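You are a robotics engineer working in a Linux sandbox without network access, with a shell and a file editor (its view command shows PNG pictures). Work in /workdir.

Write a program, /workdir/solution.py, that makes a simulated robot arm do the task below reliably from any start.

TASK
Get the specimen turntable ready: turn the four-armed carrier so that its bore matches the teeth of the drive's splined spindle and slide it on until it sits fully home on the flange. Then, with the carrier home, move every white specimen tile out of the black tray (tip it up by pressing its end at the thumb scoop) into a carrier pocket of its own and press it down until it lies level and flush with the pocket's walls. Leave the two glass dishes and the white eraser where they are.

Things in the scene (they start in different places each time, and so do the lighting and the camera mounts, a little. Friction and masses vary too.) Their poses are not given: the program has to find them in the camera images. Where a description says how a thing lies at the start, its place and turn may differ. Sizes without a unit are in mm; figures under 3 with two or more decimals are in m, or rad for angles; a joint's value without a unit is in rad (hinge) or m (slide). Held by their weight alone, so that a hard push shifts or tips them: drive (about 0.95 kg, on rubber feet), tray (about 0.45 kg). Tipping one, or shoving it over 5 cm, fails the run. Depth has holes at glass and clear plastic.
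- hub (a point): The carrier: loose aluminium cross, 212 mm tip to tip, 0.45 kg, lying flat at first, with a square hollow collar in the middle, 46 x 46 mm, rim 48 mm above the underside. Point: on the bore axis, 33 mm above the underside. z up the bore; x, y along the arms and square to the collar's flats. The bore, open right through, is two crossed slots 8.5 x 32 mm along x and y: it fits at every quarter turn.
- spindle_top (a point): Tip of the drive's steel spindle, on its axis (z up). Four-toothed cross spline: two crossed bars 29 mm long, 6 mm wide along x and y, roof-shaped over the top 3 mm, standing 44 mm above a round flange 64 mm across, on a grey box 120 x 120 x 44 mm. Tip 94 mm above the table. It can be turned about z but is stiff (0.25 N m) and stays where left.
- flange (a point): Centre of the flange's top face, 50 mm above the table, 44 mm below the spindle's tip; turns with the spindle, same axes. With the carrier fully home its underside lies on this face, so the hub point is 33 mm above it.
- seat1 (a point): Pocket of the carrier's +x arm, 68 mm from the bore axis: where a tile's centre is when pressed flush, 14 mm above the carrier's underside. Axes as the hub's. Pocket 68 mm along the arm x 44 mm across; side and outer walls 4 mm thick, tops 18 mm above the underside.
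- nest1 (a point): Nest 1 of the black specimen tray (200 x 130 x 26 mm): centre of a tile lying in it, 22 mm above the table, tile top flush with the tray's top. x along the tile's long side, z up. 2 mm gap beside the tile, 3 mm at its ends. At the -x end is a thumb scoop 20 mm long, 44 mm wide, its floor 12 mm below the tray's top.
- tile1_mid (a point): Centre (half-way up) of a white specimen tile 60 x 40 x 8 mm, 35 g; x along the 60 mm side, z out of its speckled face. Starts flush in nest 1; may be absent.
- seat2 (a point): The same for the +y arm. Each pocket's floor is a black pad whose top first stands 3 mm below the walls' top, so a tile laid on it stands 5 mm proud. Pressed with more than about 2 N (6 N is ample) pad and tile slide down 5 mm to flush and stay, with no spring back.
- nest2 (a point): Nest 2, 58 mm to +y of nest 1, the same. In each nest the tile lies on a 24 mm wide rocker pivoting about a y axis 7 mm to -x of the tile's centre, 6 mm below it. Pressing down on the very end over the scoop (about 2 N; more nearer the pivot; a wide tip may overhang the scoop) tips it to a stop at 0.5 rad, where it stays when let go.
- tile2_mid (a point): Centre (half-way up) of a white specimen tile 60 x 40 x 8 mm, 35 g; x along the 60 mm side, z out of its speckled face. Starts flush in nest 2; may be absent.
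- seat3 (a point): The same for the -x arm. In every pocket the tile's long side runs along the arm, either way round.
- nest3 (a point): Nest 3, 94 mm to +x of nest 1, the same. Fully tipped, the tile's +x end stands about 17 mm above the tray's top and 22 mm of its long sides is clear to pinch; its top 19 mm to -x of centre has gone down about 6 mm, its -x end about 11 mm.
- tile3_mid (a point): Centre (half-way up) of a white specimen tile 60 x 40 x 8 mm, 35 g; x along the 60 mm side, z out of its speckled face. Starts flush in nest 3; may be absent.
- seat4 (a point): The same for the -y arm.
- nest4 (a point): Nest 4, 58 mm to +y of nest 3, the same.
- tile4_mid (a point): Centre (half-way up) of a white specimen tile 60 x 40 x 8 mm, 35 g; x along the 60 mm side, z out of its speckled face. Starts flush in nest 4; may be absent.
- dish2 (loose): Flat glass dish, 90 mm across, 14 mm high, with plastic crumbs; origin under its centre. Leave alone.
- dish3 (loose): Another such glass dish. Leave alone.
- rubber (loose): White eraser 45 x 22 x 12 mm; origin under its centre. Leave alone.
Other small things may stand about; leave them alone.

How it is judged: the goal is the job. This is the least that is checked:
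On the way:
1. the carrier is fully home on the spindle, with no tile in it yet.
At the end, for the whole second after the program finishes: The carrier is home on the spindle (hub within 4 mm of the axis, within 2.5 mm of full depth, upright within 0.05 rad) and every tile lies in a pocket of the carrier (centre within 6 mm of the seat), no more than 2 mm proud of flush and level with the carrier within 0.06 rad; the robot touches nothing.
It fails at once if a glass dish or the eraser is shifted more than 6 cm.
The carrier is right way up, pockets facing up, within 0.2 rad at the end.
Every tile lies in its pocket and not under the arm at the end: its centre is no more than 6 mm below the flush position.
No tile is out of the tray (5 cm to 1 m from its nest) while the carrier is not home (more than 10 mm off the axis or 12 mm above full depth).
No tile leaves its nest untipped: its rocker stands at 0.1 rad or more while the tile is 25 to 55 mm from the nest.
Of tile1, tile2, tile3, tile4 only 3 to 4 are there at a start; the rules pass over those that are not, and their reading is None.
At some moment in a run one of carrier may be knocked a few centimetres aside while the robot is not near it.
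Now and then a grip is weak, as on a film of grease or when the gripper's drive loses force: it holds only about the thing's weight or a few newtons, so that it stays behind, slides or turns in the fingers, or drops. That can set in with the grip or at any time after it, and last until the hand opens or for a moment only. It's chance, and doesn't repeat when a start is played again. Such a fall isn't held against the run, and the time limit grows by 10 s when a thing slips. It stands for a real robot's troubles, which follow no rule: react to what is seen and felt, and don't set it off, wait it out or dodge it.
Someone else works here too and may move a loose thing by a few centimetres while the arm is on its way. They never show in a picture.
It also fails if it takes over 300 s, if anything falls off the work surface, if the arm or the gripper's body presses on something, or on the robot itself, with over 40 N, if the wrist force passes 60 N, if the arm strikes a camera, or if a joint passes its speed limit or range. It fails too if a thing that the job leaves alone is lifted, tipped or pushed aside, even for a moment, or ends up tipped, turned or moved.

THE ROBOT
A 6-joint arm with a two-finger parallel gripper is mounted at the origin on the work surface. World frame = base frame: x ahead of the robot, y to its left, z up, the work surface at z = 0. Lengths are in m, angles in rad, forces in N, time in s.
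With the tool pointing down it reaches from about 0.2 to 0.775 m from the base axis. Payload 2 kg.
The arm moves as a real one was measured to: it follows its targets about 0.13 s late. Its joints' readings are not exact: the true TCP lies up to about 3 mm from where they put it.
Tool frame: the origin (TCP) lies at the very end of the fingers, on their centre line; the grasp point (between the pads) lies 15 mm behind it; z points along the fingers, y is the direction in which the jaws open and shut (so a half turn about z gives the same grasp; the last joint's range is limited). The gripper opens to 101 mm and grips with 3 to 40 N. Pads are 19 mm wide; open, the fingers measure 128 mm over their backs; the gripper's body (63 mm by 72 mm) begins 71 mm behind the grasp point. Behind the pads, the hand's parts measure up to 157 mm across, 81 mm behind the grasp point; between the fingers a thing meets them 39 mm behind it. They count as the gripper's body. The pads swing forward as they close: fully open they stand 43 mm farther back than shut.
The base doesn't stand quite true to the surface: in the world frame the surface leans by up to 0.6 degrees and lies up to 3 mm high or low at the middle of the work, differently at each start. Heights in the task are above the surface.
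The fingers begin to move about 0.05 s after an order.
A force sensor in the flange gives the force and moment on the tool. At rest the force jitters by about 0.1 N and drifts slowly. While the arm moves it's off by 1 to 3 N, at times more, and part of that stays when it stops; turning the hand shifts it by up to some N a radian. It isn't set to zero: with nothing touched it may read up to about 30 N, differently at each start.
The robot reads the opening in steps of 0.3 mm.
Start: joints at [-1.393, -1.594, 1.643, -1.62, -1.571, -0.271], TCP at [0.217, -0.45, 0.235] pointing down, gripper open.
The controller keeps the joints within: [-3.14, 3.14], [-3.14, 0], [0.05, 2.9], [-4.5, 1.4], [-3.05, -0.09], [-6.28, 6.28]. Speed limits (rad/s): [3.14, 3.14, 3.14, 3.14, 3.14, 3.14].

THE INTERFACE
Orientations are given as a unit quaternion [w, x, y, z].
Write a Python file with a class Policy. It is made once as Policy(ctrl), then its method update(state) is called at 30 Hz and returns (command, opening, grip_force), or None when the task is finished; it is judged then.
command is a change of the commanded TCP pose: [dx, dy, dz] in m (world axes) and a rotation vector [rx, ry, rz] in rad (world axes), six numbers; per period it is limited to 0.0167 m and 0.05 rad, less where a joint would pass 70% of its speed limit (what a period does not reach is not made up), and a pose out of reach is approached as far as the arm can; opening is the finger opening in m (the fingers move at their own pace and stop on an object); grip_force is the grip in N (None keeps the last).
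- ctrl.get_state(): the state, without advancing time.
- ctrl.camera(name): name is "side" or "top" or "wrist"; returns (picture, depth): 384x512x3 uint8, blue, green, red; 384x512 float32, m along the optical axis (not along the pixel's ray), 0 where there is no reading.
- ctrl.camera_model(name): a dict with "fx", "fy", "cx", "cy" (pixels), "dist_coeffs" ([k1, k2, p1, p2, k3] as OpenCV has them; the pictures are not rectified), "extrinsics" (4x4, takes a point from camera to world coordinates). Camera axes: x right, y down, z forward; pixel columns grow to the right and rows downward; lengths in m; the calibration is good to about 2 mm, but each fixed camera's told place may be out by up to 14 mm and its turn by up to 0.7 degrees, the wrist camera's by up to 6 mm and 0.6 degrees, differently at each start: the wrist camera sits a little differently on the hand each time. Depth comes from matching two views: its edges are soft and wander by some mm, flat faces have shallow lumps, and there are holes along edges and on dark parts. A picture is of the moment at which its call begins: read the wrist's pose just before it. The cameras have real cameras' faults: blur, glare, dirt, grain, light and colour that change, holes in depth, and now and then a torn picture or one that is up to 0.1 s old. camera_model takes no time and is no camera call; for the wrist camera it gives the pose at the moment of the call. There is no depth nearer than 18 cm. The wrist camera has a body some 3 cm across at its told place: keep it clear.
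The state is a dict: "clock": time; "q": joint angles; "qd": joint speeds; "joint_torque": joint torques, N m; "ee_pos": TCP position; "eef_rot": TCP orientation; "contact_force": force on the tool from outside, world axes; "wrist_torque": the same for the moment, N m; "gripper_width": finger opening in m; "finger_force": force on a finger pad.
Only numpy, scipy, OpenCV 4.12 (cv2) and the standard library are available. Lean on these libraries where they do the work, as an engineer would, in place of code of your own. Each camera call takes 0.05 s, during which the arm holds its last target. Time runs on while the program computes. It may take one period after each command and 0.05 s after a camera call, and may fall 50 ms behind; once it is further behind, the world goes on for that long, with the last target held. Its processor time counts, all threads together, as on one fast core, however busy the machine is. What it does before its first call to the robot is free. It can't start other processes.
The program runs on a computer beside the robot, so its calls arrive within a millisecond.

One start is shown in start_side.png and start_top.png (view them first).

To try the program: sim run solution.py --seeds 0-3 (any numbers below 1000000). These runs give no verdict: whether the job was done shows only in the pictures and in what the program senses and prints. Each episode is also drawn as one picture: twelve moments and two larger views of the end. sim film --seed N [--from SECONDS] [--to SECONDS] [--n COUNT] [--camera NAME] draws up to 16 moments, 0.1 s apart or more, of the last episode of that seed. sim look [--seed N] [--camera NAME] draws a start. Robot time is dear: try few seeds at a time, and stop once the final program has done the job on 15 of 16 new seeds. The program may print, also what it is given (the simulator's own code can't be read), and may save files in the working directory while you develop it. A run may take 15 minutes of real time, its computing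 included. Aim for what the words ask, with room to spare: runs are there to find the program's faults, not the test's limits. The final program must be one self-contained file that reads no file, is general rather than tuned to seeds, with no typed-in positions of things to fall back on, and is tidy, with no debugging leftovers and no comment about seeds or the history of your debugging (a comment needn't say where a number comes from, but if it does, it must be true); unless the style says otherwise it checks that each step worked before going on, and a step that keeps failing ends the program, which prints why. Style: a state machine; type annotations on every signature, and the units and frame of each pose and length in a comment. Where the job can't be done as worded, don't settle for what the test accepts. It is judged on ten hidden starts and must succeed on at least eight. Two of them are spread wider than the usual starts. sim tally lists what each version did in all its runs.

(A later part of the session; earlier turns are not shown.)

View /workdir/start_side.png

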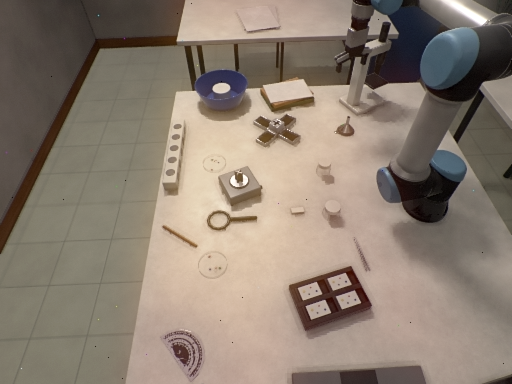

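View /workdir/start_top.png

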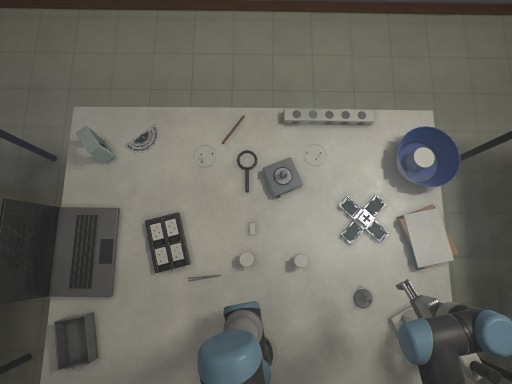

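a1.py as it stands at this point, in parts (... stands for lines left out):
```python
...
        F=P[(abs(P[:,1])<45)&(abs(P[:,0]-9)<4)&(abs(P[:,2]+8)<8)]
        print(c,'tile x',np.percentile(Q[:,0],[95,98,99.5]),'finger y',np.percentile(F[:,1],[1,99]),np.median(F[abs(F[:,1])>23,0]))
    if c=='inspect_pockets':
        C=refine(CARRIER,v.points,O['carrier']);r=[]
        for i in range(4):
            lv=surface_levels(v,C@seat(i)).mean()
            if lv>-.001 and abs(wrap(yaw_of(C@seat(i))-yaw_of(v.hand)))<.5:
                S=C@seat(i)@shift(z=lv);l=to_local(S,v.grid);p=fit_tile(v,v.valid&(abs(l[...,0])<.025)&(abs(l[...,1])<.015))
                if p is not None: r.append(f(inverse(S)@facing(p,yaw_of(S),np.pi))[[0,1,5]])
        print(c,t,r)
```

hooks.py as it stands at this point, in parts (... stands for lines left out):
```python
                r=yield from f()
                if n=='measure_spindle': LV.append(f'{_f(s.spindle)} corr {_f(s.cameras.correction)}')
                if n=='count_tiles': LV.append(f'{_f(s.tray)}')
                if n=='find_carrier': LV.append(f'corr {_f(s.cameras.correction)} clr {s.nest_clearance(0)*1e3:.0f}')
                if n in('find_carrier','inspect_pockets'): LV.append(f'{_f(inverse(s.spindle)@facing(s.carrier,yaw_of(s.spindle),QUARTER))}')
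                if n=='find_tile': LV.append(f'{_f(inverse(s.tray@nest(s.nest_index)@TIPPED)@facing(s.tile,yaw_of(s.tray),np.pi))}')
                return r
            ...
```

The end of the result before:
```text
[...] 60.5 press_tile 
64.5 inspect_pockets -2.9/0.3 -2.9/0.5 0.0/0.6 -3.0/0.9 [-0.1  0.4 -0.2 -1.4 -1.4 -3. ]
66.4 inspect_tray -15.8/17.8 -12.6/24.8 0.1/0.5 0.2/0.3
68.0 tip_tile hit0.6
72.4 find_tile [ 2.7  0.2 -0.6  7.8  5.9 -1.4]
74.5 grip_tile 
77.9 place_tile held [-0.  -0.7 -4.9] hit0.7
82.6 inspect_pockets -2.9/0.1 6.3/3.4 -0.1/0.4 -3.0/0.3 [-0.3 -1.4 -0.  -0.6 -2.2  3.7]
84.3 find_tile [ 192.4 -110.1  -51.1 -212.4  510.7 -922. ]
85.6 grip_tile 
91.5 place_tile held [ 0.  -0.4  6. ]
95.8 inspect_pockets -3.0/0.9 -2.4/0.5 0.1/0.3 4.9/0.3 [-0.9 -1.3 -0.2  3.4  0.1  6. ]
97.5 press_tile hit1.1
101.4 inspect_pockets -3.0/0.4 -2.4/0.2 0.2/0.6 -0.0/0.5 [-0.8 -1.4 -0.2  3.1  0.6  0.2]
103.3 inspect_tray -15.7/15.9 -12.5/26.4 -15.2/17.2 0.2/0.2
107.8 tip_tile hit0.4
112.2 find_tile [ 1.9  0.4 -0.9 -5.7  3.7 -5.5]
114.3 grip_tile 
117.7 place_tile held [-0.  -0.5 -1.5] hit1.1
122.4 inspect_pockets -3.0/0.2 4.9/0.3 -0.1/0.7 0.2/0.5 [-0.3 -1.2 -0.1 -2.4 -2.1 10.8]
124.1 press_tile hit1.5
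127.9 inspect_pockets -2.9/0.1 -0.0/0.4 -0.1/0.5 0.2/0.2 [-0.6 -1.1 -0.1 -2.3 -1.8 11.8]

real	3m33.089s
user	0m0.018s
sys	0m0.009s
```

```bash
cd /workdir; sed -i '/^for a,b in/d' a1.py; python3 - <<'E'
s=open('a1.py').read()
s=s.replace("C=refine(CARRIER,v.points,O['carrier']);r=[]","""pts=v.points
        for i in range(4):
            l=to_local(O['carrier']@seat(i),pts);pts=pts[(abs(l[:,0])>.035)|(abs(l[:,1])>.023)|(l[:,2]<-.0015)]
        C=refine(CARRIER,pts,O['carrier']);r=[]""").replace("print(c,t,r)","print(c,round(t),r) if r else 0")
open('a1.py','w').write(s)
E
for i in 217996997 218674107 218674158 218674221; do echo $i; python3 a1.py $i; done; python3 -c "
import cv2,numpy as np
cv2.imwrite('m.png',np.hstack([cv2.resize(cv2.imread(f'pics/film_9_{s}.png')[690:1030,130:490],None,fx=1.8,fy=1.8) for s in (11,12,13)]))"
```

View /workdir/m.png

```text
217996997
grip_carrier [ 0.5  0.1 -0.  -0.7 -2.3 -1.6]
grip_carrier [ 0.5  0.2 -0.1  0.6 -1.3 -1.6]
mount_carrier [ 0.4  0.2 -3.2  0.3 -0.7 -7.4]
place_tile tile x [8.  8.4 8.8] finger y [-31.4  30.5] 10.053007558385524
inspect_pockets 62 [array([-1.3,  3.1, -8.9])]
place_tile tile x [7.9 8.4 8.8] finger y [-31.7  30.6] 10.323394701005054
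inspect_pockets 72 [array([ -0.9,  -0.7, -41.2])]
place_tile tile x [8.3 8.6 8.9] finger y [-31.8  30.6] 10.16588725745035
inspect_pockets 96 [array([-1.3,  0. ,  7.8])]
place_tile tile x [8.4 8.8 9.2] finger y [-31.8  30.3] 10.248439051351024
inspect_pockets 121 [array([-0.7, -0.8, 65.3])]
place_tile tile x [10.1 10.5 10.8] finger y [-31.5  30.2] 10.309781743689616
inspect_pockets 150 [array([ 1. , -1.4, 30.2])]
218674107
grip_carrier [ 0.1  0.2 -0.1  0.3 -1.5 -0.8]
grip_carrier [ 0.   0.2 -0.1 -0.3  0.2 -0.7]
mount_carrier [ 0.   0.2 -0.1  0.2  0.1 -0.9]
place_tile tile x [6.7 7.  7.3] finger y [-31.7  29.9] 9.696506185451273
inspect_pockets 60 [array([-2.8,  0.7, 12.1])]
place_tile tile x [7.3 7.7 7.9] finger y [-30.8  29.4] 9.659270926699246
inspect_pockets 85 [array([-2.3, -0. , 19.2])]
place_tile tile x [7.7 8.1 8.3] finger y [-30.7  29.6] 9.664167333774351
inspect_pockets 110 [array([-2.9,  0.1,  6.8])]
place_tile tile x [8.  8.3 8.6] finger y [-30.1  29.2] 9.616560783708357
inspect_pockets 141 [array([-1.8, -0. ,  2.6])]
218674158
grip_carrier [ 0.4  0.1  0.1 -0.6  2.8 -1.8]
grip_carrier [ 0.4  0.1  0.  -0.2  2.7 -2. ]
mount_carrier [ 0.4  0.1  0.1 -0.3  2.6 -2. ]
place_tile tile x [7.6 8.  8.2] finger y [-31.6  31.3] 10.511134978700209
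inspect_pockets 59 [array([ 0.9, -1. ,  0.6])]
place_tile tile x [8.1 8.4 8.7] finger y [-31.6  31.6] 10.521355121275459
inspect_pockets 83 [array([-2.6,  0.6,  5.1])]
place_tile tile x [8.5 8.8 9. ] finger y [-31.6  31.3] 10.559356198856335
inspect_pockets 108 [array([-1.4, -0.9,  3.7])]
place_tile tile x [8.1 8.4 8.7] finger y [-31.5  31.6] 10.572705609670352
inspect_pockets 134 [array([-2.6, -0. , 23.6])]
218674221
grip_carrier [ 0.4  0.  -0.2 -1.2 -0.6 -2.1]
grip_carrier [ 0.4  0.1 -0.2 -0.3 -0.2 -2. ]
mount_carrier [ 0.5  0.  -0.3 -0.6 -0.  -1.8]
place_tile tile x [7.2 7.5 7.9] finger y [-31.6  30.1] 10.095051832085973
inspect_pockets 60 [array([-1.9, -0.1, 18.3])]
place_tile tile x [7.5 7.9 8.1] finger y [-31.6  30.1] 10.02553539469535
inspect_pockets 84 [array([-4. ,  0.2,  9.2])]
place_tile tile x [10.3 10.7 11. ] finger y [-31.1  29.9] 10.493597737732049
inspect_pockets 98 [array([ 1. , -0.2,  2.3])]
inspect_pockets 103 [array([ 1.4, -2.7,  0.6])]
place_tile tile x [8.1 8.5 8.8] finger y [-31.5  30.5] 9.9889427368925
inspect_pockets 124 [array([-1.6, -0.4, 12.2])]
inspect_pockets 130 [array([-1.3, -2.6, 18.1])]
```

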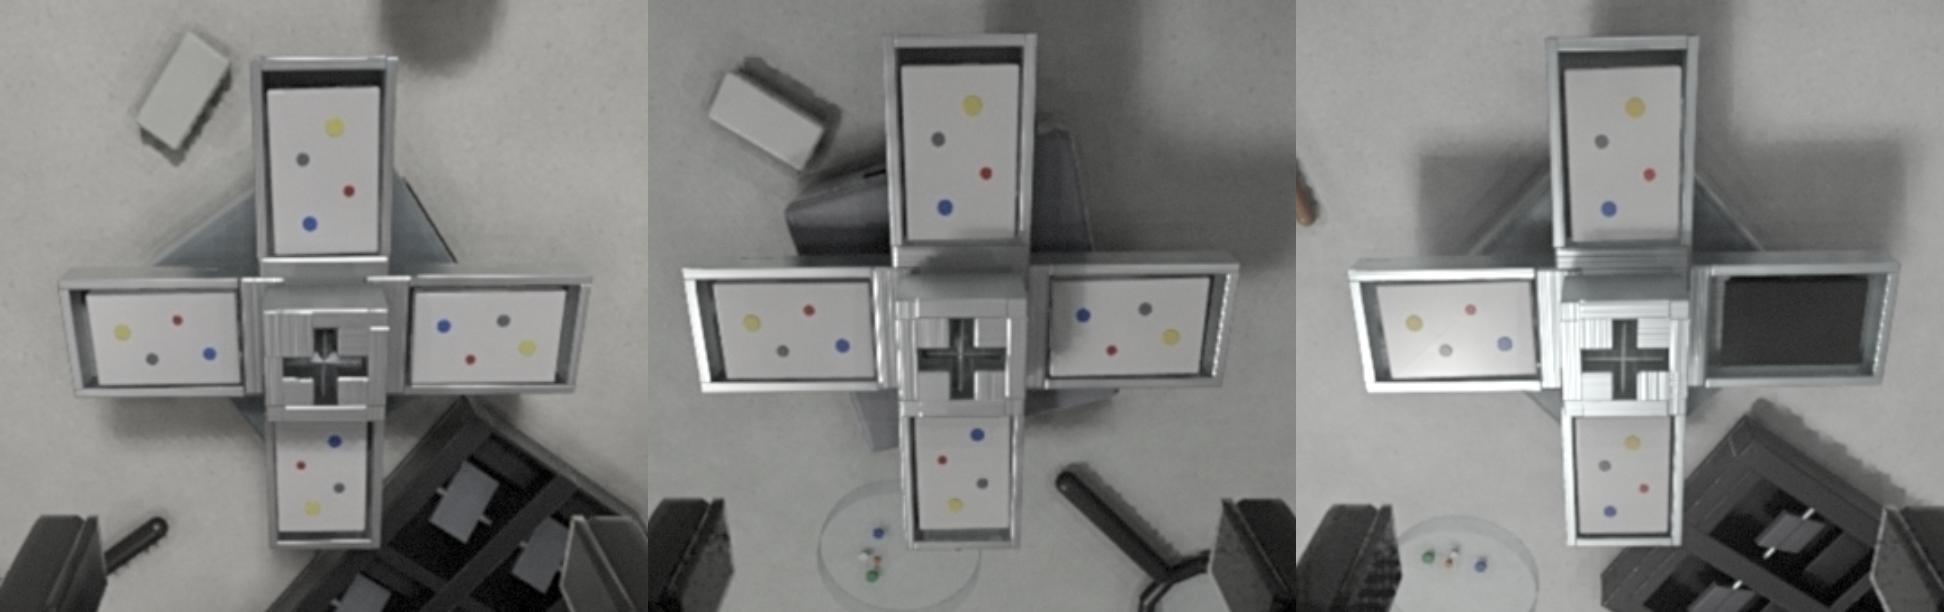

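```bash
cd /workdir; cat > ed.py <<'E'
class Ed:
    def __init__(s,f='solution.py'): s.f=f;s.t=open(f).read()
    def r(s,a,b):
        assert s.t.count(a)==1,(s.t.count(a),a);s.t=s.t.replace(a,b)
    def span(s,a,z,b):
        assert s.t.count(a)==1,(s.t.count(a),a);i=s.t.index(a);j=s.t.index(z,i+1) if z else len(s.t);s.t=s.t[:i]+b+s.t[j:]
    def w(s): open(s.f,'w').write(s.t)
E
python3 - <<'E'
from ed import Ed
e=Ed()
e.r("from scipy import ndimage\n","");e.r("from scipy.spatial import cKDTree\n","")
e.r("WRIST_REACH =","CAMERA_PLACE = (0.099, 0.0, -0.173)\nWRIST_REACH =")
e.r("upper face, tile frame\n","upper face, tile frame\nFLIP_LEANS = (-1.0, 0.85)  # rad from upright: the hand taking and releasing a tile to turn it over\n")
e.span("def hand_outline","def reachable",'''def hand_gaps(hand: Pose, opening: float, points: Array) -> Array:
    """Rough signed distances (m) from points (m) to the hand at an opening (m); world frame."""
    local = to_local(hand, points)
    back = -local[:, 2] - finger_setback(opening)  # m behind the finger ends
    half_x = np.interp(back, (0.03, 0.05, 0.08, 0.085, 0.3), (0.0095, 0.016, 0.016, 0.032, 0.06))
    half_y = opening / 2 + np.interp(back, (0.03, 0.06, 0.1), (0.0125, 0.030, 0.036))
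    to_body = np.max([abs(local[:, 0]) - half_x, abs(local[:, 1]) - half_y, -back], axis=0)
    return np.minimum(to_body, np.linalg.norm(local - CAMERA_PLACE, axis=1) - 0.03)


def tile_grip(x: float, lean: float = 0.0, width: float = 0.040) -> Pose:
    """The hand pinching a tile that is `width` (m) across its y axis, in the tile's frame.

    The pads are at `x` (m), and the hand leans towards +x by `lean` (rad).
    """
    depth = GRIP_DEPTH - 0.008 * abs(np.sin(lean))
    return shift(x, 0, -depth) @ turn(y=lean) @ DOWN @ shift(z=finger_setback(width))


''')
e.r('''    def height(self''','''    def top_points(self) -> Array:
        """Points (m, own frame) spread over the top."""
        axis = np.arange(-0.105, 0.106, 0.005)
        points = np.array(list(product(axis, axis, [0.0])))
        points[:, 2] = self.height(points)
        return points[points[:, 2] > 0]

    def height(self''')
e.span("        face = view.on_plane(plane","def loose_tiles",'''        region = labels == np.bincount(overlap).argmax()
        face = np.vstack([local[region & flat], view.on_plane(plane, region & ~view.valid)])
        centre, size, degrees = cv2.minAreaRect((face[:, :2] / MM).astype(np.float32))
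        yaw = np.radians(degrees) + (QUARTER if size[0] < size[1] else 0)
        tile = plane @ shift(*(np.array(centre) * MM)) @ turn(z=yaw)
        missing = TILE_SIZE[:2] - np.sort(size)[::-1] * MM
        if abs(tile[2, 0]) > 0.25 and -0.005 < missing[0] < 0.013 and abs(missing[1]) < 0.005:
            # The lower end may be hidden, so go by the raised one.
            return tile @ shift(x=-np.sign(tile[2, 0]) * missing[0] / 2)
        if abs(missing).max() < 0.005:
            return tile
    return None


def shows_speckles(view: View, tile: Pose) -> bool:
    """Whether the upper face of a tile (world frame) has spots on it."""
    local = view.on_plane(tile, np.ones_like(view.valid)).reshape(view.grid.shape)
    face = np.all(abs(local[..., :2]) < TILE_SIZE[:2] / 2 - 0.005, axis=2)
    shade = cv2.GaussianBlur(view.picture.min(axis=2), (3, 3), 0)
    spots = face & (shade < 0.87 * cv2.medianBlur(shade, 19))
    stats = cv2.connectedComponentsWithStats(spots.astype(np.uint8))[2]
    return bool((stats[1:, cv2.CC_STAT_AREA] >= 4).sum() >= 2)


''')
e.span("def held_tile","class Cameras",'''def held_tile(view: View, expected: Pose) -> Pose | None:
    """The tile seen between the fingers, or None if it has turned too far to be placed.

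    Both it and `expected` are in the hand frame. The pads leave it free to turn about y
    and to slide, so its slope, its depth and the place of its end are taken from the view.
    """
    points = to_local(view.hand, view.points)
    points = points[(abs(points[:, 1]) < 0.016) & (np.linalg.norm(points, axis=1) < 0.04)
                    & (points[:, 2] < 0.02)]
    if len(points) < 150:
        return None
    face = DOWN @ main_plane(to_local(DOWN, points), 0.001)
    slope = np.arctan2(face[0, 2], -face[2, 2])  # rad
    face = shift(face[0, 3], 0, face[2, 3]) @ DOWN @ turn(y=slope)
    local = to_local(face, points)
    start, end = np.percentile(local[abs(local[:, 2]) < 0.0015, 0], (2, 99))  # m, along it
    if abs(slope) > 0.55 or end - start < 0.015:
        return None
    # An end that is too near the camera to have depth may reach farther than it seems to.
    centre = end - TILE_SIZE[0] / 2
    if to_local(view.camera, to_parent(view.hand @ face, (end, 0, 0)))[2] < 0.1815:
        centre = max(centre, to_local(face, expected[:3, 3])[0])
    return face @ shift(x=centre)


def clutter(view: View) -> Array:
    """Points (m, world x, y, and height) on the low things on the table, glass included."""
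    table = table_plane(view)
    height = to_local(table, view.grid)[..., 2]
    solid = cv2.medianBlur((view.valid & (height > 0.008)).astype(np.uint8), 3) > 0
    solid &= view.valid & (height < 0.12)
    glass = cv2.morphologyEx((~view.valid).astype(np.uint8), cv2.MORPH_OPEN, np.ones((9, 9))) > 0
    holes = to_parent(table, view.on_plane(table, glass))
    holes[:, 2] = 0.03
    return np.vstack([np.c_[view.grid[solid][:, :2], height[solid]], holes])


''')
# arm
e.r('''        self.opening = OPEN  # m
''','''        self.sent = self.target  # the part of it ordered so far, world frame
        self.opening = OPEN  # m
''')
e.r('''    def tick(self)''','''    def command(self) -> tuple[Array, float, float]:
        """This period's order to the robot."""
        step = self.target[:3, 3] - self.sent[:3, 3]  # m, world axes
        twist = rotvec(self.target @ inverse(self.sent))  # rad, world axes
        step /= max(1.0, np.linalg.norm(step) / 0.016)
        twist /= max(1.0, np.linalg.norm(twist) / 0.049)
        position = self.sent[:3, 3] + step
        self.sent = turn(*twist) @ self.sent
        self.sent[:3, 3] = position
        return np.r_[step, twist], self.opening, self.grip_force

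    def tick(self)''')
e.r('''            yield from self.move(goal, 0.15)
        yield from self.wait(0.35)
''','''            yield from self.move(goal, 0.15)
        for _ in range(2):
            yield from self.wait(0.35)
            error = inverse(goal) @ hand_pose(self.state)
            if np.linalg.norm(error[:3, 3]) < 0.001 and np.linalg.norm(rotvec(error)) < 0.01:
                return
            yield from self.wait(0.3)
            self.sent = self.target = hand_pose(self.state)
            yield from self.move(goal, 0.1)
        raise Setback("the arm does not reach the place")
''')
e.r("        self.sent = self.arm.target  # the hand pose ordered so far, world frame\n","")
e.span("        step = self.arm.target[:3, 3] - self.sent","    def run(","        return self.arm.command()\n\n")
e.r("    INSPECT_POCKETS = auto()\n","    LAY_TILE_DOWN = auto()\n    FLIP_TILE = auto()\n    INSPECT_POCKETS = auto()\n")
e.r("MAX_VISITS = 6 ","MAX_VISITS = 8 ")
e.span("        self.mounted = False","        self.tile_count = 0",'''        self.clutter: Array  # points on the things that are left alone, m, world frame
        self.carrier_turn = 0.0  # rad about its z, for TURN_CARRIER to make
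        self.tile_fell = False  # so that it may lie face down
        self.face_down = False
''')
e.span("    def fallback","    # ------------------------------------------------------------ looking",'''    def fallback(self, failed: State) -> State:
        """The state to go on from after a setback."""
        holding = self.arm.held_width is not None
        if failed in (State.GRIP_CARRIER, State.MOUNT_CARRIER, State.RETURN_CARRIER):
            self.carrier = hand_pose(self.arm.state) @ inverse(COLLAR_GRIP)
            return State.RETURN_CARRIER if holding else State.FIND_CARRIER
        if failed in (State.GRIP_TILE, State.PLACE_TILE, State.LAY_TILE_DOWN, State.FLIP_TILE):
            self.tile, self.tile_fell = hand_pose(self.arm.state) @ self.in_hand, True
            return State.LAY_TILE_DOWN if holding else State.FIND_TILE
        if failed in (State.TURN_CARRIER, State.FIND_TILE, State.PRESS_TILE):
            return State.INSPECT_POCKETS
        return State.INSPECT_TRAY if failed is State.TIP_TILE else failed

''')
e.r('''            if tray is None:
                continue
''','''            if tray is None:
                continue
''')
e.span("    def is_home","    # ------------------------------------------------------------ states: the carrier",'''    def track_carrier(self, view: View) -> bool:
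        """Update the pose of the mounted carrier, which has play; False if it isn't seen."""
        points = view.points[view.points[:, 2] > self.carrier[2, 3]]
        for index in self.used_pockets:
            local = to_local(self.carrier @ seat(index), points)
            points = points[(abs(local[:, 0]) > 0.032) | (abs(local[:, 1]) > 0.021)]
        carrier = refine(CARRIER, points, self.carrier)
        if carrier is not None:
            self.carrier = carrier
        return carrier is not None

    def held_carrier(self, slack: float) -> Pose:
        """The hand in the held carrier's frame; a setback if it slid more than `slack` (m)."""
        view = self.cameras.view()
        carrier = refine(CARRIER, view.points, view.hand @ inverse(COLLAR_GRIP) @ shift(z=-0.006))
        if carrier is not None:
            grip = inverse(carrier) @ view.hand
            if np.linalg.norm((grip - COLLAR_GRIP)[:3, 3]) < slack and tilt_of(grip @ DOWN) < 0.2:
                return grip
        raise Setback("the carrier has shifted in the fingers")

    def is_home(self) -> bool:
        """Whether the carrier lies level on the flange, as only the bore lets it."""
        offset = inverse(self.spindle) @ self.carrier
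        return bool(np.hypot(*offset[:2, 3]) < 0.025 and abs(offset[2, 3]) < 0.0015
                    and tilt_of(offset) < 0.025)

    # ------------------------------------------------------------ planning

    def clearing_turn(self, hands: Sequence[tuple[Pose, float]]) -> float:
        """The least turn of the carrier (rad) that lets the hand come down to some poses.

        Each is given as (hand pose in the world frame, opening in m).
        """
        top = CARRIER_HULL.top_points()
        shadow = np.vstack([top - (0, 0, drop) for drop in (0, 0.018, 0.036)])  # m, carrier frame

        def gap(angle: float) -> float:
            points = to_parent(self.carrier @ turn(z=angle), shadow)
            return min(hand_gaps(hand, opening, points).min() for hand, opening in hands)

        if gap(0.0) > 0.006:
            return 0.0
        best = max(np.arange(-5, 6) * 0.15, key=lambda a: min(gap(a), 0.015) - 0.002 * abs(a))
        return best if gap(best) > gap(0.0) + 0.003 else 0.0

    def plan_tile_grip(self) -> tuple[Pose, Pose, float, float]:
        """The best pinch on the tile that was found, given what lies around it.

        Returns the tile (world frame; turned so that its y lies along the jaws), the hand
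        (that tile's frame), the width between the pads (m) and the opening on the way in (m).
        """
        local = to_local(self.tile, self.tile_view.points)
        own = np.all(abs(local[:, :2]) < TILE_SIZE[:2] / 2 + 0.004, axis=1)
        around = self.tile_view.points[~own & (np.linalg.norm(local, axis=1) < 0.12)][::4]

        def merit(quarters: int, x: float, lean: float, spare: float) -> float:
            width = TILE_SIZE[1 - quarters % 2]
            hand = self.tile @ turn(z=quarters * QUARTER) @ tile_grip(x, lean, width)
            gaps = np.minimum(hand_gaps(hand, width + spare, around),
                              hand_gaps(hand, width, around))
            gap = np.partition(gaps, 6)[6]  # m; the very nearest points may be noise
            swing = abs(wrap(yaw_of(hand) - yaw_of(self.arm.target)))
            return (100 * reachable(hand) + 2 * min(gap / MM, 1.0) - 5 * (quarters % 2)
                    - 8 * abs(lean) - 40 * abs(x) - 0.2 * swing + 100 * spare
                    - 30 * max(tilt_of(hand @ DOWN) - 0.7, 0))

        options = product(range(4), (0.006, END_GRIP_X), (0.0, 0.35, -0.35), (0.012, 0.007))
        quarters, x, lean, spare = max((o for o in options if o[0] % 2 == 0 or o[1] < 0.01),
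                                       key=lambda option: merit(*option))
        width = TILE_SIZE[1 - quarters % 2]
        return (self.tile @ turn(z=quarters * QUARTER), tile_grip(x, lean, width),
                width, width + spare)

    def free_spot(self) -> Pose:
        """A tile's place (world) about where the carrier lay, with room to lean the hand."""
        points = np.vstack([self.clutter, to_parent(self.carrier, CARRIER_HULL.top_points())])
        points = thinned(points[np.linalg.norm(points - self.parking[:3, 3], axis=1) < 0.4], 2500)
        across = np.arctan2(self.parking[1, 3], self.parking[0, 3]) + QUARTER  # rad, world
        centre = self.parking @ shift(z=TILE_SIZE[2]) @ turn(z=across - yaw_of(self.parking))

        def merit(spot: Pose) -> float:
            hands = (spot @ tile_grip(-END_GRIP_X, FLIP_LEANS[0]),
                     spot @ shift(z=0.025) @ tile_grip(END_GRIP_X, FLIP_LEANS[1]))
            gap = min(np.linalg.norm(points[:, :2] - spot[:2, 3], axis=1).min() - 0.05,
                      *(hand_gaps(hand, 0.06, points).min() for hand in hands))
            return (all(map(reachable, hands)) + min(gap, 0.05)
                    - 0.1 * np.linalg.norm((spot - centre)[:2, 3])
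                    - 0.01 * abs(wrap(yaw_of(spot) - across, np.pi)))

        steps = (-0.05, 0.0, 0.05)  # m
        return max((centre @ shift(x, y) @ turn(z=half + skew) for x, y, half, skew
                    in product(steps, steps, (0, np.pi), (-0.4, 0, 0.4))), key=merit)

''')
e.r('''        self.parking = self.carrier
        return State.MEASURE_SPINDLE''','''        self.parking = self.carrier
        points = clutter(self.cameras.view("top"))
        self.clutter = points[np.linalg.norm(points[:, :2] - self.carrier[:2, 3], axis=1) > 0.12]
        return State.MEASURE_SPINDLE''')
e.r('''        if self.is_home(self.carrier):
            return State.TURN_CARRIER if self.clearing_turn() else State.INSPECT_TRAY
''','''        if self.is_home():
            return State.INSPECT_TRAY
''')
e.span("    def take_collar","    def down_to",'''    def take_collar(self) -> Steps:
        """Come down over the collar and grip it."""
        hand = facing(self.carrier, yaw_of(self.arm.target), QUARTER) @ COLLAR_GRIP
        yield from self.arm.travel(hand @ shift(z=-0.028), 0.068)
        if (yield from self.arm.feel(hand, 0.025, 6.0)):
            raise Setback("the fingers landed on something beside the collar")
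        yield from self.arm.grip(COLLAR_WIDTH, 40.0)

    def grip_carrier(self) -> Steps:
        """Take the carrier up and see that it came along."""
        yield from self.take_collar()
        yield from self.arm.move(shift(z=0.025) @ self.arm.target, 0.06, settle=0.25)
        self.held_carrier(0.010)
        return State.MOUNT_CARRIER

    def mount_carrier(self) -> Steps:
        """Lower the bore over the teeth, trying places round about if it stands on them."""
        spindle = facing(self.spindle, yaw_of(self.arm.target), QUARTER)
        hover = spindle @ shift(z=SPINDLE_HEIGHT + 0.028) @ COLLAR_GRIP
        yield from self.arm.rise(hover[2, 3] + 0.11 * np.sin(tilt_of(self.carrier)))
        if tilt_of(self.carrier) > 0.05:
            yield from self.arm.move(shift(*(self.arm.target - hover)[:3, 3]) @ hover)
        yield from self.arm.travel(hover)
        home = spindle @ self.held_carrier(0.020)
        offsets = [(0.0, 0.0)] + [(r * np.cos(a), r * np.sin(a)) for r in (0.0018, 0.0036)
                                  for a in QUARTER * np.array([0, 2, 1, 3])]  # m, spindle frame
        for offset in offsets:
            above = spindle @ shift(*offset, SPINDLE_HEIGHT + 0.003) @ inverse(spindle) @ home
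            yield from self.arm.feel(above, 0.03, 7.0)
            yield from self.arm.move(above, settle=0.15)
            zero = self.arm.force
            if not (yield from self.arm.feel(self.down_to(above, -0.011), 0.012, 7.0, zero)):
                break
            yield from self.arm.move(shift(z=0.004) @ self.arm.target, settle=0.25)
            home = spindle @ self.held_carrier(0.020)
        else:
            raise Setback("the bore does not go over the teeth")
        for _ in range(6):
            if not (yield from self.arm.feel(self.down_to(home, 0.003), 0.02, 9.0, zero)):
                yield from self.arm.feel(self.down_to(home, -0.003), 0.008, 9.0, zero)
            push = (self.arm.force - zero)[:2]  # N, world x, y
            if self.arm.target[2, 3] < home[2, 3] + 0.002 or np.linalg.norm(push) < 2.0:
                break
            give = 0.0004 * push / np.linalg.norm(push)  # m, world x, y: eases a jam
            yield from self.arm.move(shift(*give, 0.001) @ self.arm.target, settle=0.1)
        yield from self.arm.jaws(0.066)
        self.carrier = spindle
        return State.FIND_CARRIER

''')
e.span('''        """The hand's target advanced''',"    def return_carrier",'''        """The hand moved along the spindle to `short` (m) above the level of `goal`; world."""
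        axis = self.spindle[:3, 2]
        return shift(*(axis * ((goal - self.arm.target)[:3, 3] @ axis + short))) @ self.arm.target

''')
e.span("    def turn_carrier","    def tip_tile",'''    def turn_carrier(self) -> Steps:
        """Turn carrier and spindle together, to get an arm out of the hand's way."""
        yield from self.take_collar()
        self.arm.held_width = None  # the spindle bears it
        start, angle = self.arm.target, self.carrier_turn
        for part in np.linspace(0, angle + np.copysign(0.07, angle), 2 * RATE):
            self.arm.target = start @ turn(z=-part)
            yield
        self.carrier = self.carrier @ turn(z=angle)
        self.arm.target = start @ turn(z=-angle)  # going back a little unloads the teeth
        yield from self.arm.wait(0.4)
        yield from self.arm.jaws(0.066)
        return State.INSPECT_POCKETS

    # ------------------------------------------------------------ states: the tiles

    def inspect_tray(self) -> Steps:
        """Choose the next tile; one that is neither here nor in a pocket comes last."""
        flat, raised = yield from self.look_at_nests()
        if raised and not (flat and self.search_failed):
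            self.tile = self.tray @ nest(raised[0]) @ TIPPED
            return State.FIND_TILE
        if not flat:
            self.tile, self.tile_fell = self.lost_at, True
            if not self.search_failed:
                return State.FIND_TILE
            self.search_failed, self.carrier_turn = False, QUARTER / 2  # an arm may hide it
            return State.TURN_CARRIER
        self.nest_index = flat[0]
        place = self.tray @ nest(self.nest_index)
        self.carrier_turn = self.clearing_turn(((place @ shift(TIP_X, 0, -0.01) @ DOWN, 0.0),
                                                (place @ TIPPED @ tile_grip(END_GRIP_X), 0.052)))
        return State.TURN_CARRIER if self.carrier_turn else State.TIP_TILE

''')
e.r("        self.face_down = False\n","        self.face_down = False\n        self.search_failed = False\n")
e.r("        self.parking: Pose ","        self.lost_at: Pose  # where a tile that could not be found was last expected\n        self.parking: Pose ")
e.r("        self.tile_count = len(flat + raised)\n","        self.tile_count, self.lost_at = len(flat + raised), self.tray\n")
e.span("        for station in ((spot","    def inspect_pockets",'''        blank_views = 0
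        for station in ((spot, SAFE_HEIGHT, yaw), (spot, 0.17, yaw + QUARTER),
                        (spot, 0.21, yaw + np.pi), (between, 0.24, yaw - QUARTER),
                        (self.carrier[:2, 3], 0.26, yaw)):
            if blank_views:
                station = (self.tile[:2, 3], SAFE_HEIGHT, station[2])
            view = yield from self.look(*station)
            tiles = loose_tiles(view, bodies)
            if tiles:
                self.tile = min(tiles, key=lambda tile: np.linalg.norm(tile[:2, 3] - spot))
                self.tile_view = view
                self.face_down = self.tile_fell and not shows_speckles(view, self.tile)
                blank_views += 1
                if not self.face_down or blank_views == 2:  # glare can blank out one view
                    break
        if not blank_views:
            self.search_failed, self.lost_at = True, self.tile
            raise Setback("no loose tile is to be seen")
        if self.face_down:
            offset = inverse(self.free_spot()) @ self.tile
            if np.hypot(*offset[:2, 3]) < 0.03 and abs(wrap(yaw_of(offset), np.pi)) < 0.15:
                return State.FLIP_TILE
        return State.GRIP_TILE

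    def take_tile(self, tile: Pose, grip: Pose, width: float, opening: float) -> Steps:
        """Pinch a tile (world) with the hand at `grip` (tile frame) and lift it clear.

        It is `width` (m) between the pads, which come in at `opening` (m).
        """
        hand, self.in_hand = tile @ grip, inverse(grip)
        if not reachable(hand):
            raise Setback("the tile is out of reach")
        above = tile @ shift(z=0.014) @ grip
        yield from self.arm.travel(above, opening)
        if (yield from self.arm.feel(hand, 0.018, 3.5)):
            yield from self.arm.move(shift(*(0.004 * tile[:3, 2])) @ self.arm.target, settle=0.1)
        yield from self.arm.grip(width, 25.0)
        yield from self.arm.move(shift(z=0.018) @ self.arm.target, 0.05)

    def grip_tile(self) -> Steps:
        """Take the tile that was found, first making room for the hand if need be."""
        tile, grip, width, opening = self.plan_tile_grip()
        if tile[2, 3] < self.carrier[2, 3] + 0.01:
            self.carrier_turn = self.clearing_turn(((tile @ grip, opening),))
            if self.carrier_turn:
                self.lost_at = tile
                return State.TURN_CARRIER
        yield from self.take_tile(tile, grip, width, opening)
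        ready = width == TILE_SIZE[1] and not self.face_down
        return State.PLACE_TILE if ready else State.LAY_TILE_DOWN

    def place_tile(self) -> Steps:
        """Lay the held tile on the pad of the free pocket that takes the least turning."""
        def hand_at(index: int, outwards: float = 0.0) -> Pose:
            """The hand (world) with the tile on a pad, `outwards` (m) off its middle."""
            on_pad = shift(outwards, 0, PAD_TOP + TILE_SIZE[2] - WALL_TOP)
            return self.carrier @ seat(index) @ on_pad @ inverse(self.in_hand)

        def effort(index: int) -> float:
            hand = hand_at(index)
            return abs(wrap(yaw_of(hand) - yaw_of(self.arm.target))) - 10 * reachable(hand)

        pocket = min(set(range(4)) - self.flush_pockets, key=effort)
        yield from self.arm.travel(shift(z=0.062) @ hand_at(pocket, -0.035))
        view = self.cameras.view()
        seen = held_tile(view, self.in_hand)
        if seen is None:
            self.in_hand = inverse(tile_grip(END_GRIP_X, 0.6))
            raise Setback("the tile has turned in the fingers")
        self.in_hand = seen
        self.track_carrier(view)
        yield from self.arm.travel(shift(z=0.010) @ hand_at(pocket))
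        self.used_pockets.add(pocket)
        yield from self.arm.feel(shift(z=0.0013) @ hand_at(pocket), 0.009, 2.5)
        yield from self.arm.jaws(0.048)
        self.lost_at = self.carrier @ seat(pocket) if not self.search_failed else self.lost_at
        return State.INSPECT_POCKETS

    def set_on_table(self, spot: Pose, grip: Pose, width: float) -> Steps:
        """Lower the held tile, `width` (m) wide, until it touches the table, and let go.

        At the lowest the hand comes to `grip`, given in the frame of `spot` (world).
        """
        yield from self.arm.travel(spot @ shift(z=0.065) @ grip)
        yield from self.arm.feel(spot @ shift(z=0.001) @ grip, 0.02, 2.5)
        yield from self.arm.jaws(width + 0.016)
        yield from self.arm.wait(0.3)
        self.tile, self.tile_fell = spot, True

    def lay_tile_down(self) -> Steps:
        """Put a tile that is held the wrong way on the open table, to take it afresh."""
        yield from self.set_on_table(self.free_spot(), inverse(self.in_hand), self.arm.held_width)
        return State.FIND_TILE

    def flip_tile(self) -> Steps:
        """Raise one end of a face-down tile past upright, so that it falls face up."""
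        spot = self.free_spot()
        yield from self.take_tile(facing(self.tile, yaw_of(spot), np.pi),
                                  tile_grip(-0.012, FLIP_LEANS[0]), TILE_SIZE[1], 0.052)
        yield from self.set_on_table(spot, tile_grip(-0.012, FLIP_LEANS[1]), TILE_SIZE[1])
        return State.FIND_TILE

''')
e.span("            points = view.points[view.points[:, 2] > self.carrier[2, 3]]\n            for","                if seen is not None",'''            if not self.track_carrier(view):
                rough = search(CARRIER_HULL, thinned(view.points, 30000), self.carrier)
                if rough is not None:
                    self.carrier = facing(rough, yaw_of(self.carrier), QUARTER)
                continue
            for index in set(range(4)) - set(levels):
                seen = surface_levels(view, self.carrier @ seat(index))
''')
e.r("Measure the carrier, which has play on the spindle, and what lies in its pockets.","Measure the carrier and how high and level whatever is in each pocket lies.")
e.r("self.is_home(self.carrier)","self.is_home()")
e.r('''        flush = self.carrier @ seat(self.pocket_index) @ shift(x=-0.004)
''','''        """Press the tile down to flush with the shut fingers."""
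        flush = self.carrier @ seat(self.pocket_index) @ shift(x=-0.002)
''')
e.r('''flush, 0.02)
''','''flush, 0.02)
        self.tile_fell = False
''')
e.w()
h=Ed('hooks.py')
h.r(" clr {s.nest_clearance(0)*1e3:.0f}","")
h.r("in('find_carrier','inspect_pockets')","in('find_carrier','inspect_pockets','place_tile')")
h.r("                return r\n            finally","                if n=='find_tile': LV.append(f'down={s.face_down} z={s.tile[2,3]*1e3:.0f} tilt={tilt_of(s.tile):.2f}')\n                if n=='grip_tile' and hasattr(s,'in_hand'): LV.append(f'{_f(inverse(s.in_hand)@DOWN)[[0,4]]} {s.arm.held_width}')\n                return r\n            finally")
h.w()
E
cat > inj.py <<'E'

# ---- dev only: forced drops
_D=Policy
class Policy(_D):
    def __init__(s,c):
        super().__init__(c);s.rng=np.random.default_rng(int(s.id));s.did=set();s.n=0;s.th=s.rng.uniform(.03,.13)
    def update(s,st):
        r=super().update(st)
        if r is None: return r
        k=(s.cur,len(s.flush_pockets))
        if s.arm.held_width and k not in s.did and k in WHEN and st['ee_pos'][2]>.11:
            d=np.linalg.norm(st['ee_pos'][:2]-s.spindle[:2,3])
            if d<s.th+(.08 if s.cur=='place_tile' else 0):
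                s.did.add(k);s.n=8;print('INJECT',k,round(st['clock'],1),round(d,3));s.th=s.rng.uniform(.01,.13)
        if s.n: s.n-=1;return r[0],.052,r[2]
        return r
E
(cat solution.py hooks.py inj.py; echo "WHEN={('mount_carrier',0),('place_tile',0),('place_tile',1),('place_tile',2)}") > dev2.py; mv d/t_* old; time sim run dev2.py --seeds 1-3; tail -n 90 d/t_*
```

```text
seed 1: stopped at 131.77 s: the program stopped with an error, or used up its computing time (131.77 s, 2.0 s of it while the program computed)
  peaks (forces smoothed over 0.04 s; joint_speed as a share of its limit): {'wrist_N': 10.85, 'joint_speed': 0.46}
  printed:
    Traceback (most recent call last):
      File "/workdir/dev2.py", line 1327, in update
        r=super().update(st)
      File "/workdir/dev2.py", line 1318, in update
        if r is None: s.dump()
                      ~~~~~~^^
      File "/workdir/dev2.py", line 1311, in dump
        pickle.dump((s.V,s.L,s.cameras.rays,{k:getattr(s,k,None) for k in('tray','carrier','drive','spindle')}),open('d/r_%s.pkl'%s.id,'wb'))
        ~~~~~~~~~~~^^^^^^^^^^^^^^^^^^^^^^^^^^^^^^^^^^^^^^^^^^^^^^^^^^^^^^^^^^^^^^^^^^^^^^^^^^^^^^^^^^^^^^^^^^^^^^^^^^^^^^^^^^^^^^^^^^^^^^^^^^
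    OSError: [Errno 27] File too large
    id 219020636
    INJECT ('mount_carrier', 0) 30.4 0.091
    30.8 s, MOUNT_CARRIER: it slipped out of the fingers.
    36.7 s, FIND_CARRIER: it is not to be seen where it was expected.
    114.6 s, FIND_CARRIER: it is not to be seen where it was expected.
    Giving up at FIND_CARRIER: it is not to be seen where it was expected.
seed 2: stopped at 270.52 s: the program stopped with an error, or used up its computing time (270.52 s, 1.94 s of it while the program computed)
  peaks (forces smoothed over 0.04 s; joint_speed as a share of its limit): {'wrist_N': 8.68, 'joint_speed': 0.56}; upsets: ['carrier was moved 19 mm at 18.0 s', 'carrier knocked at 64.2 s']
  printed:
    Traceback (most recent call last):
      File "/workdir/dev2.py", line 1327, in update
        r=super().update(st)
      File "/workdir/dev2.py", line 1318, in update
        if r is None: s.dump()
                      ~~~~~~^^
      File "/workdir/dev2.py", line 1311, in dump
        pickle.dump((s.V,s.L,s.cameras.rays,{k:getattr(s,k,None) for k in('tray','carrier','drive','spindle')}),open('d/r_%s.pkl'%s.id,'wb'))
        ~~~~~~~~~~~^^^^^^^^^^^^^^^^^^^^^^^^^^^^^^^^^^^^^^^^^^^^^^^^^^^^^^^^^^^^^^^^^^^^^^^^^^^^^^^^^^^^^^^^^^^^^^^^^^^^^^^^^^^^^^^^^^^^^^^^^^
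    OSError: [Errno 27] File too large
    id 219020532
    INJECT ('mount_carrier', 0) 30.3 0.038
    30.8 s, MOUNT_CARRIER: it slipped out of the fingers.
    37.2 s, FIND_CARRIER: the views of it disagree.
    INJECT ('place_tile', 0) 77.0 0.197
    77.5 s, PLACE_TILE: it slipped out of the fingers.
    INJECT ('place_tile', 1) 118.2 0.164
    118.7 s, PLACE_TILE: it slipped out of the fingers.
    126.0 s, GRIP_TILE: it slipped out of the fingers.
    INJECT ('place_tile', 2) 192.0 0.146
    192.5 s, PLACE_TILE: it slipped out of the fingers.
    Done: the carrier is home and 4 tiles lie flush.
seed 3: stopped at 96.73 s: the program stopped with an error, or used up its computing time (96.73 s, 1.8 s of it while the program computed)
  peaks (forces smoothed over 0.04 s; joint_speed as a share of its limit): {'wrist_N': 10.22, 'joint_speed': 0.42}; upsets: ['carrier was moved 25 mm at 1.3 s', 'carrier knocked at 41.7 s']
  printed:
    Traceback (most recent call last):
      File "/workdir/dev2.py", line 1327, in update
        r=super().update(st)
      File "/workdir/dev2.py", line 1318, in update
        if r is None: s.dump()
                      ~~~~~~^^
      File "/workdir/dev2.py", line 1311, in dump
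        pickle.dump((s.V,s.L,s.cameras.rays,{k:getattr(s,k,None) for k in('tray','carrier','drive','spindle')}),open('d/r_%s.pkl'%s.id,'wb'))
        ~~~~~~~~~~~^^^^^^^^^^^^^^^^^^^^^^^^^^^^^^^^^^^^^^^^^^^^^^^^^^^^^^^^^^^^^^^^^^^^^^^^^^^^^^^^^^^^^^^^^^^^^^^^^^^^^^^^^^^^^^^^^^^^^^^^^^
    OSError: [Errno 27] File too large
    id 219020531
    INJECT ('mount_carrier', 0) 28.7 0.11
    29.1 s, MOUNT_CARRIER: it slipped out of the fingers.
    35.0 s, FIND_CARRIER: it is not to be seen where it was expected.
    41.1 s, FIND_CARRIER: it is not to be seen where it was expected.
    83.4 s, FIND_CARRIER: it is not to be seen where it was expected.
    89.8 s, FIND_CARRIER: it is not to be seen where it was expected.
    96.2 s, FIND_CARRIER: it is not to be seen where it was expected.
    Giving up at FIND_CARRIER: it is not to be seen where it was expected.
seed 1 drawn, picture: /workdir/pics/film_12_1.png
seed 2 drawn, picture: /workdir/pics/film_12_2.png
seed 3 drawn, picture: /workdir/pics/film_12_3.png
3 run
==> d/t_219020531.txt <==
0.0 survey 
0.1 measure_spindle hit9.3 [ 504.3    1.3   48.5   11.2  -10.8 -646.8] corr [-1.1 -1.8  2.7 -4.4  2.8  0.3]
10.8 count_tiles 0.1/0.9 -12.1/24.4 0.1/0.3 0.1/0.0 [522.4 306.3  -0.5   6.4 -13.  171.4]
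15.5 find_carrier corr [-0.9 -1.7  2.7 -4.2  2.4  7.4] [  77.7 -193.5  -49.3   -2.5   -1.9  144.2]
22.5 grip_carrier 
27.0 mount_carrier 
29.1 find_carrier 
35.0 find_carrier 
41.1 find_carrier corr [-0.9 -1.8  2.7 -6.2  1.6 10. ] [  71.7 -168.8  -51.    -7.    -6.4 -143.8]
47.9 grip_carrier 
52.1 mount_carrier hit1.5
59.6 find_carrier corr [-0.9 -1.8  2.7 -6.2  1.6 13.1] [-0.1 -0.  -1.6  9.5 -7.  -9. ]
66.2 grip_carrier 
70.5 mount_carrier hit4.8 hit1.9
76.8 find_carrier 
83.4 find_carrier 
89.8 find_carrier 

==> d/t_219020532.txt <==
0.0 survey 
0.1 measure_spindle hit12.1 [ 548.4   96.3   51.8    5.5  -13.3 1441.9] corr [ 4.1 -2.8 -0.1  5.6 -0.8  0.2]
10.9 count_tiles 0.0/0.1 0.2/0.3 0.1/0.7 0.2/0.6 [ 548.4 -283.7   -1.2   10.1   -5.3 -431.6]
16.1 find_carrier corr [ 4.2 -2.7 -0.1  5.7 -0.8  8.7] [200.1  -1.8 -51.3   2.8  -0.8 432.6]
23.8 grip_carrier 
28.4 mount_carrier 
30.8 find_carrier 
37.2 find_carrier corr [ 4.5 -2.4 -0.1  7.2 -3.  12.4] [ 165.2 -122.6  -41.2 -115.4    9.3   99.5]
44.3 grip_carrier 
48.7 mount_carrier hit1.2
56.6 find_carrier corr [ 4.4 -2.6 -0.1  6.  -2.5 12.2] [  0.3  -0.8  -1.3 -13.  -11.   20.5]
63.2 inspect_tray -0.0/0.4 0.1/0.2 0.0/0.5 0.1/0.6
65.2 tip_tile hit0.7
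69.6 find_tile [ 1.7  0.4 -0.8  2.  13.3  2. ] down=False z=27 tilt=0.49
71.7 grip_tile [20.  0.] 0.04
75.3 place_tile 
77.5 find_tile [-50.6 255.1   3.4 191.7 477.1 752.5] down=False z=8 tilt=0.01
78.5 grip_tile [6. 0.] 0.06
83.0 lay_tile_down 
91.4 find_tile [-194.6  594.7   81.8  317.8  425.3 1267.8] down=False z=11 tilt=0.01
93.0 grip_tile [6. 0.] 0.04
97.7 place_tile held [ 0.1 -0.2  4.6] hit5.2 [ -1.   -1.2  -1.3 -14.8 -44.4 -22.9]
102.7 inspect_pockets -4.4/0.4 0.7/0.6 -3.5/1.0 -2.6/0.6 [ -0.9  -1.2  -0.8 -11.3  -0.6 -38.4]
104.4 inspect_tray -16.3/14.5 0.0/0.6 0.1/0.4 0.1/0.4
106.3 tip_tile hit0.3
110.8 find_tile [ 1.8  0.  -0.9  8.7 18.7  2.6] down=False z=27 tilt=0.48
112.9 grip_tile [20.  0.] 0.04
116.6 place_tile 
118.7 find_tile [ -16.   239.8  -15.2 -101.9  489.5 -373.3] down=True z=9 tilt=0.01
121.8 grip_tile 
126.0 find_tile [ -16.1  239.5  -15.   -93.9  487.8 -386.7] down=True z=9 tilt=0.02
130.0 grip_tile [20.  0.] 0.04
137.8 lay_tile_down 
144.9 find_tile [ -97.9  515.2   29.1 -165.3  487.2 -641.7] down=True z=11 tilt=0.01
148.7 flip_tile hit32.9
159.6 find_tile [-103.9  520.    32.4 -169.4  486.2 -672.6] down=False z=11 tilt=0.02
161.6 grip_tile [6. 0.] 0.04
165.3 place_tile held [ 0.7 -0.3 -1.5] hit0.3 [ -1.   -0.9  -0.3   3.5   0.5 -43. ]
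170.4 inspect_pockets -3.8/0.9 0.5/1.0 3.6/1.0 -3.1/0.9 [ -0.9  -1.2  -0.6 -19.1   1.2 -42.5]
172.2 press_tile hit0.8
176.1 inspect_pockets -3.8/1.5 0.6/0.9 -1.0/0.8 -3.0/0.8 [ -1.   -1.2  -0.6 -19.6   1.2 -40.8]
178.0 inspect_tray -16.6/14.1 -15.8/17.4 0.1/0.4 0.1/0.2
180.0 tip_tile hit0.7
184.3 find_tile [ 1.6  0.3 -0.5  2.1 18.5  3.2] down=False z=27 tilt=0.48
186.4 grip_tile [20.  0.] 0.04
190.0 place_tile 
192.5 find_tile [ -86.4  299.1   23.3 -206.5  473.6 -796.9] down=True z=9 tilt=0.01
197.7 grip_tile [6. 0.] 0.04
201.6 lay_tile_down 
209.9 find_tile [-276.7  594.7  126.8  -58.4  507.4 -258.9] down=True z=11 tilt=0.02
213.7 flip_tile hit27.6
224.9 find_tile [-263.8  591.3  119.6  -56.1  500.6 -260.4] down=False z=11 tilt=0.02
226.9 grip_tile [6. 0.] 0.04
230.6 place_tile held [-0.  -0.2  2. ] hit2.5 [ -0.8  -0.6  -0.4 -28.3   1.6 -43.3]
235.8 inspect_pockets 1.8/0.5 -0.0/0.2 0.4/0.7 -3.1/0.4 [ -0.8  -0.7  -0.3  -0.6   4.4 -42.3]
237.5 press_tile hit1.6
241.3 inspect_pockets 0.0/0.6 -0.2/0.5 0.3/0.9 -3.1/0.1 [ -0.7  -0.9  -0.2  -0.2   5.3 -40.1]
243.2 inspect_tray -16.4/15.1 -15.7/17.0 -15.0/14.0 0.1/0.3
247.0 tip_tile hit0.5
251.4 find_tile [ 1.7  0.7 -0.7  5.1 18.4 11.9] down=False z=28 tilt=0.48
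253.5 grip_tile [20.  0.] 0.04
257.1 place_tile held [ -1.1  -0.4 -23.2] hit0.8 [ -0.4  -0.7  -0.4   1.3   4.8 -39.4]
262.9 inspect_pockets 0.1/0.1 0.3/1.0 0.2/0.3 4.5/0.6 [ -0.5  -0.6  -0.3   1.1   1.6 -38.5]
264.7 press_tile hit1.3
268.5 inspect_pockets 0.1/0.2 0.2/0.6 0.2/0.3 0.1/0.6 [ -0.5  -0.6  -0.3   1.7   1.9 -42.4]

==> d/t_219020636.txt <==
0.0 survey 
0.1 measure_spindle hit10.5 [616.8   4.9  51.2   2.8   3.5  26. ] corr [ 2.   2.8  1.5 -1.1  1.5  0.4]
11.0 count_tiles -12.5/20.7 -0.1/0.2 0.0/0.3 0.2/0.4 [ 559.8 -208.2    1.2    2.6    4.5  558. ]
16.9 find_carrier corr [ 2.   2.7  1.5 -1.7  1.7 13.9] [-108.6  201.8  -50.8    2.5    2.6 -183.6]
24.0 grip_carrier 
28.6 mount_carrier 
30.8 find_carrier 
36.7 find_carrier corr [ 1.9  2.6  1.5 -2.9  1.8 15. ] [-115.   193.8  -52.6    6.3   17.6 -491.6]
43.6 grip_carrier 
48.0 mount_carrier hit1.9
55.7 find_carrier corr [ 1.9  2.6  1.5 -2.9  1.8 16.4] [ 0.3  0.5 -2.  -1.8 17.8  7.6]
62.2 grip_carrier 
66.6 mount_carrier hit2.1
73.1 find_carrier corr [ 2.   2.4  1.5 -4.7  1.1 16.6] [-0.7  0.8 -1.8  3.8 15.  -0.1]
79.7 grip_carrier 
84.0 mount_carrier hit1.8
90.5 find_carrier corr [ 2.   2.4  1.5 -4.7  1.1 17.1] [ 0.4  0.8 -2.   0.3 16.8  1.1]
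97.1 grip_carrier 
101.3 mount_carrier hit2.1
107.9 find_carrier 
114.6 find_carrier corr [ 2.   2.4  1.5 -4.7  1.1 17.7] [-0.8  0.3 -2.1 -1.3 16.9 -4.2]
120.9 grip_carrier 
125.2 mount_carrier hit2.0

real	6m25.763s
user	0m0.028s
sys	0m0.008s
```

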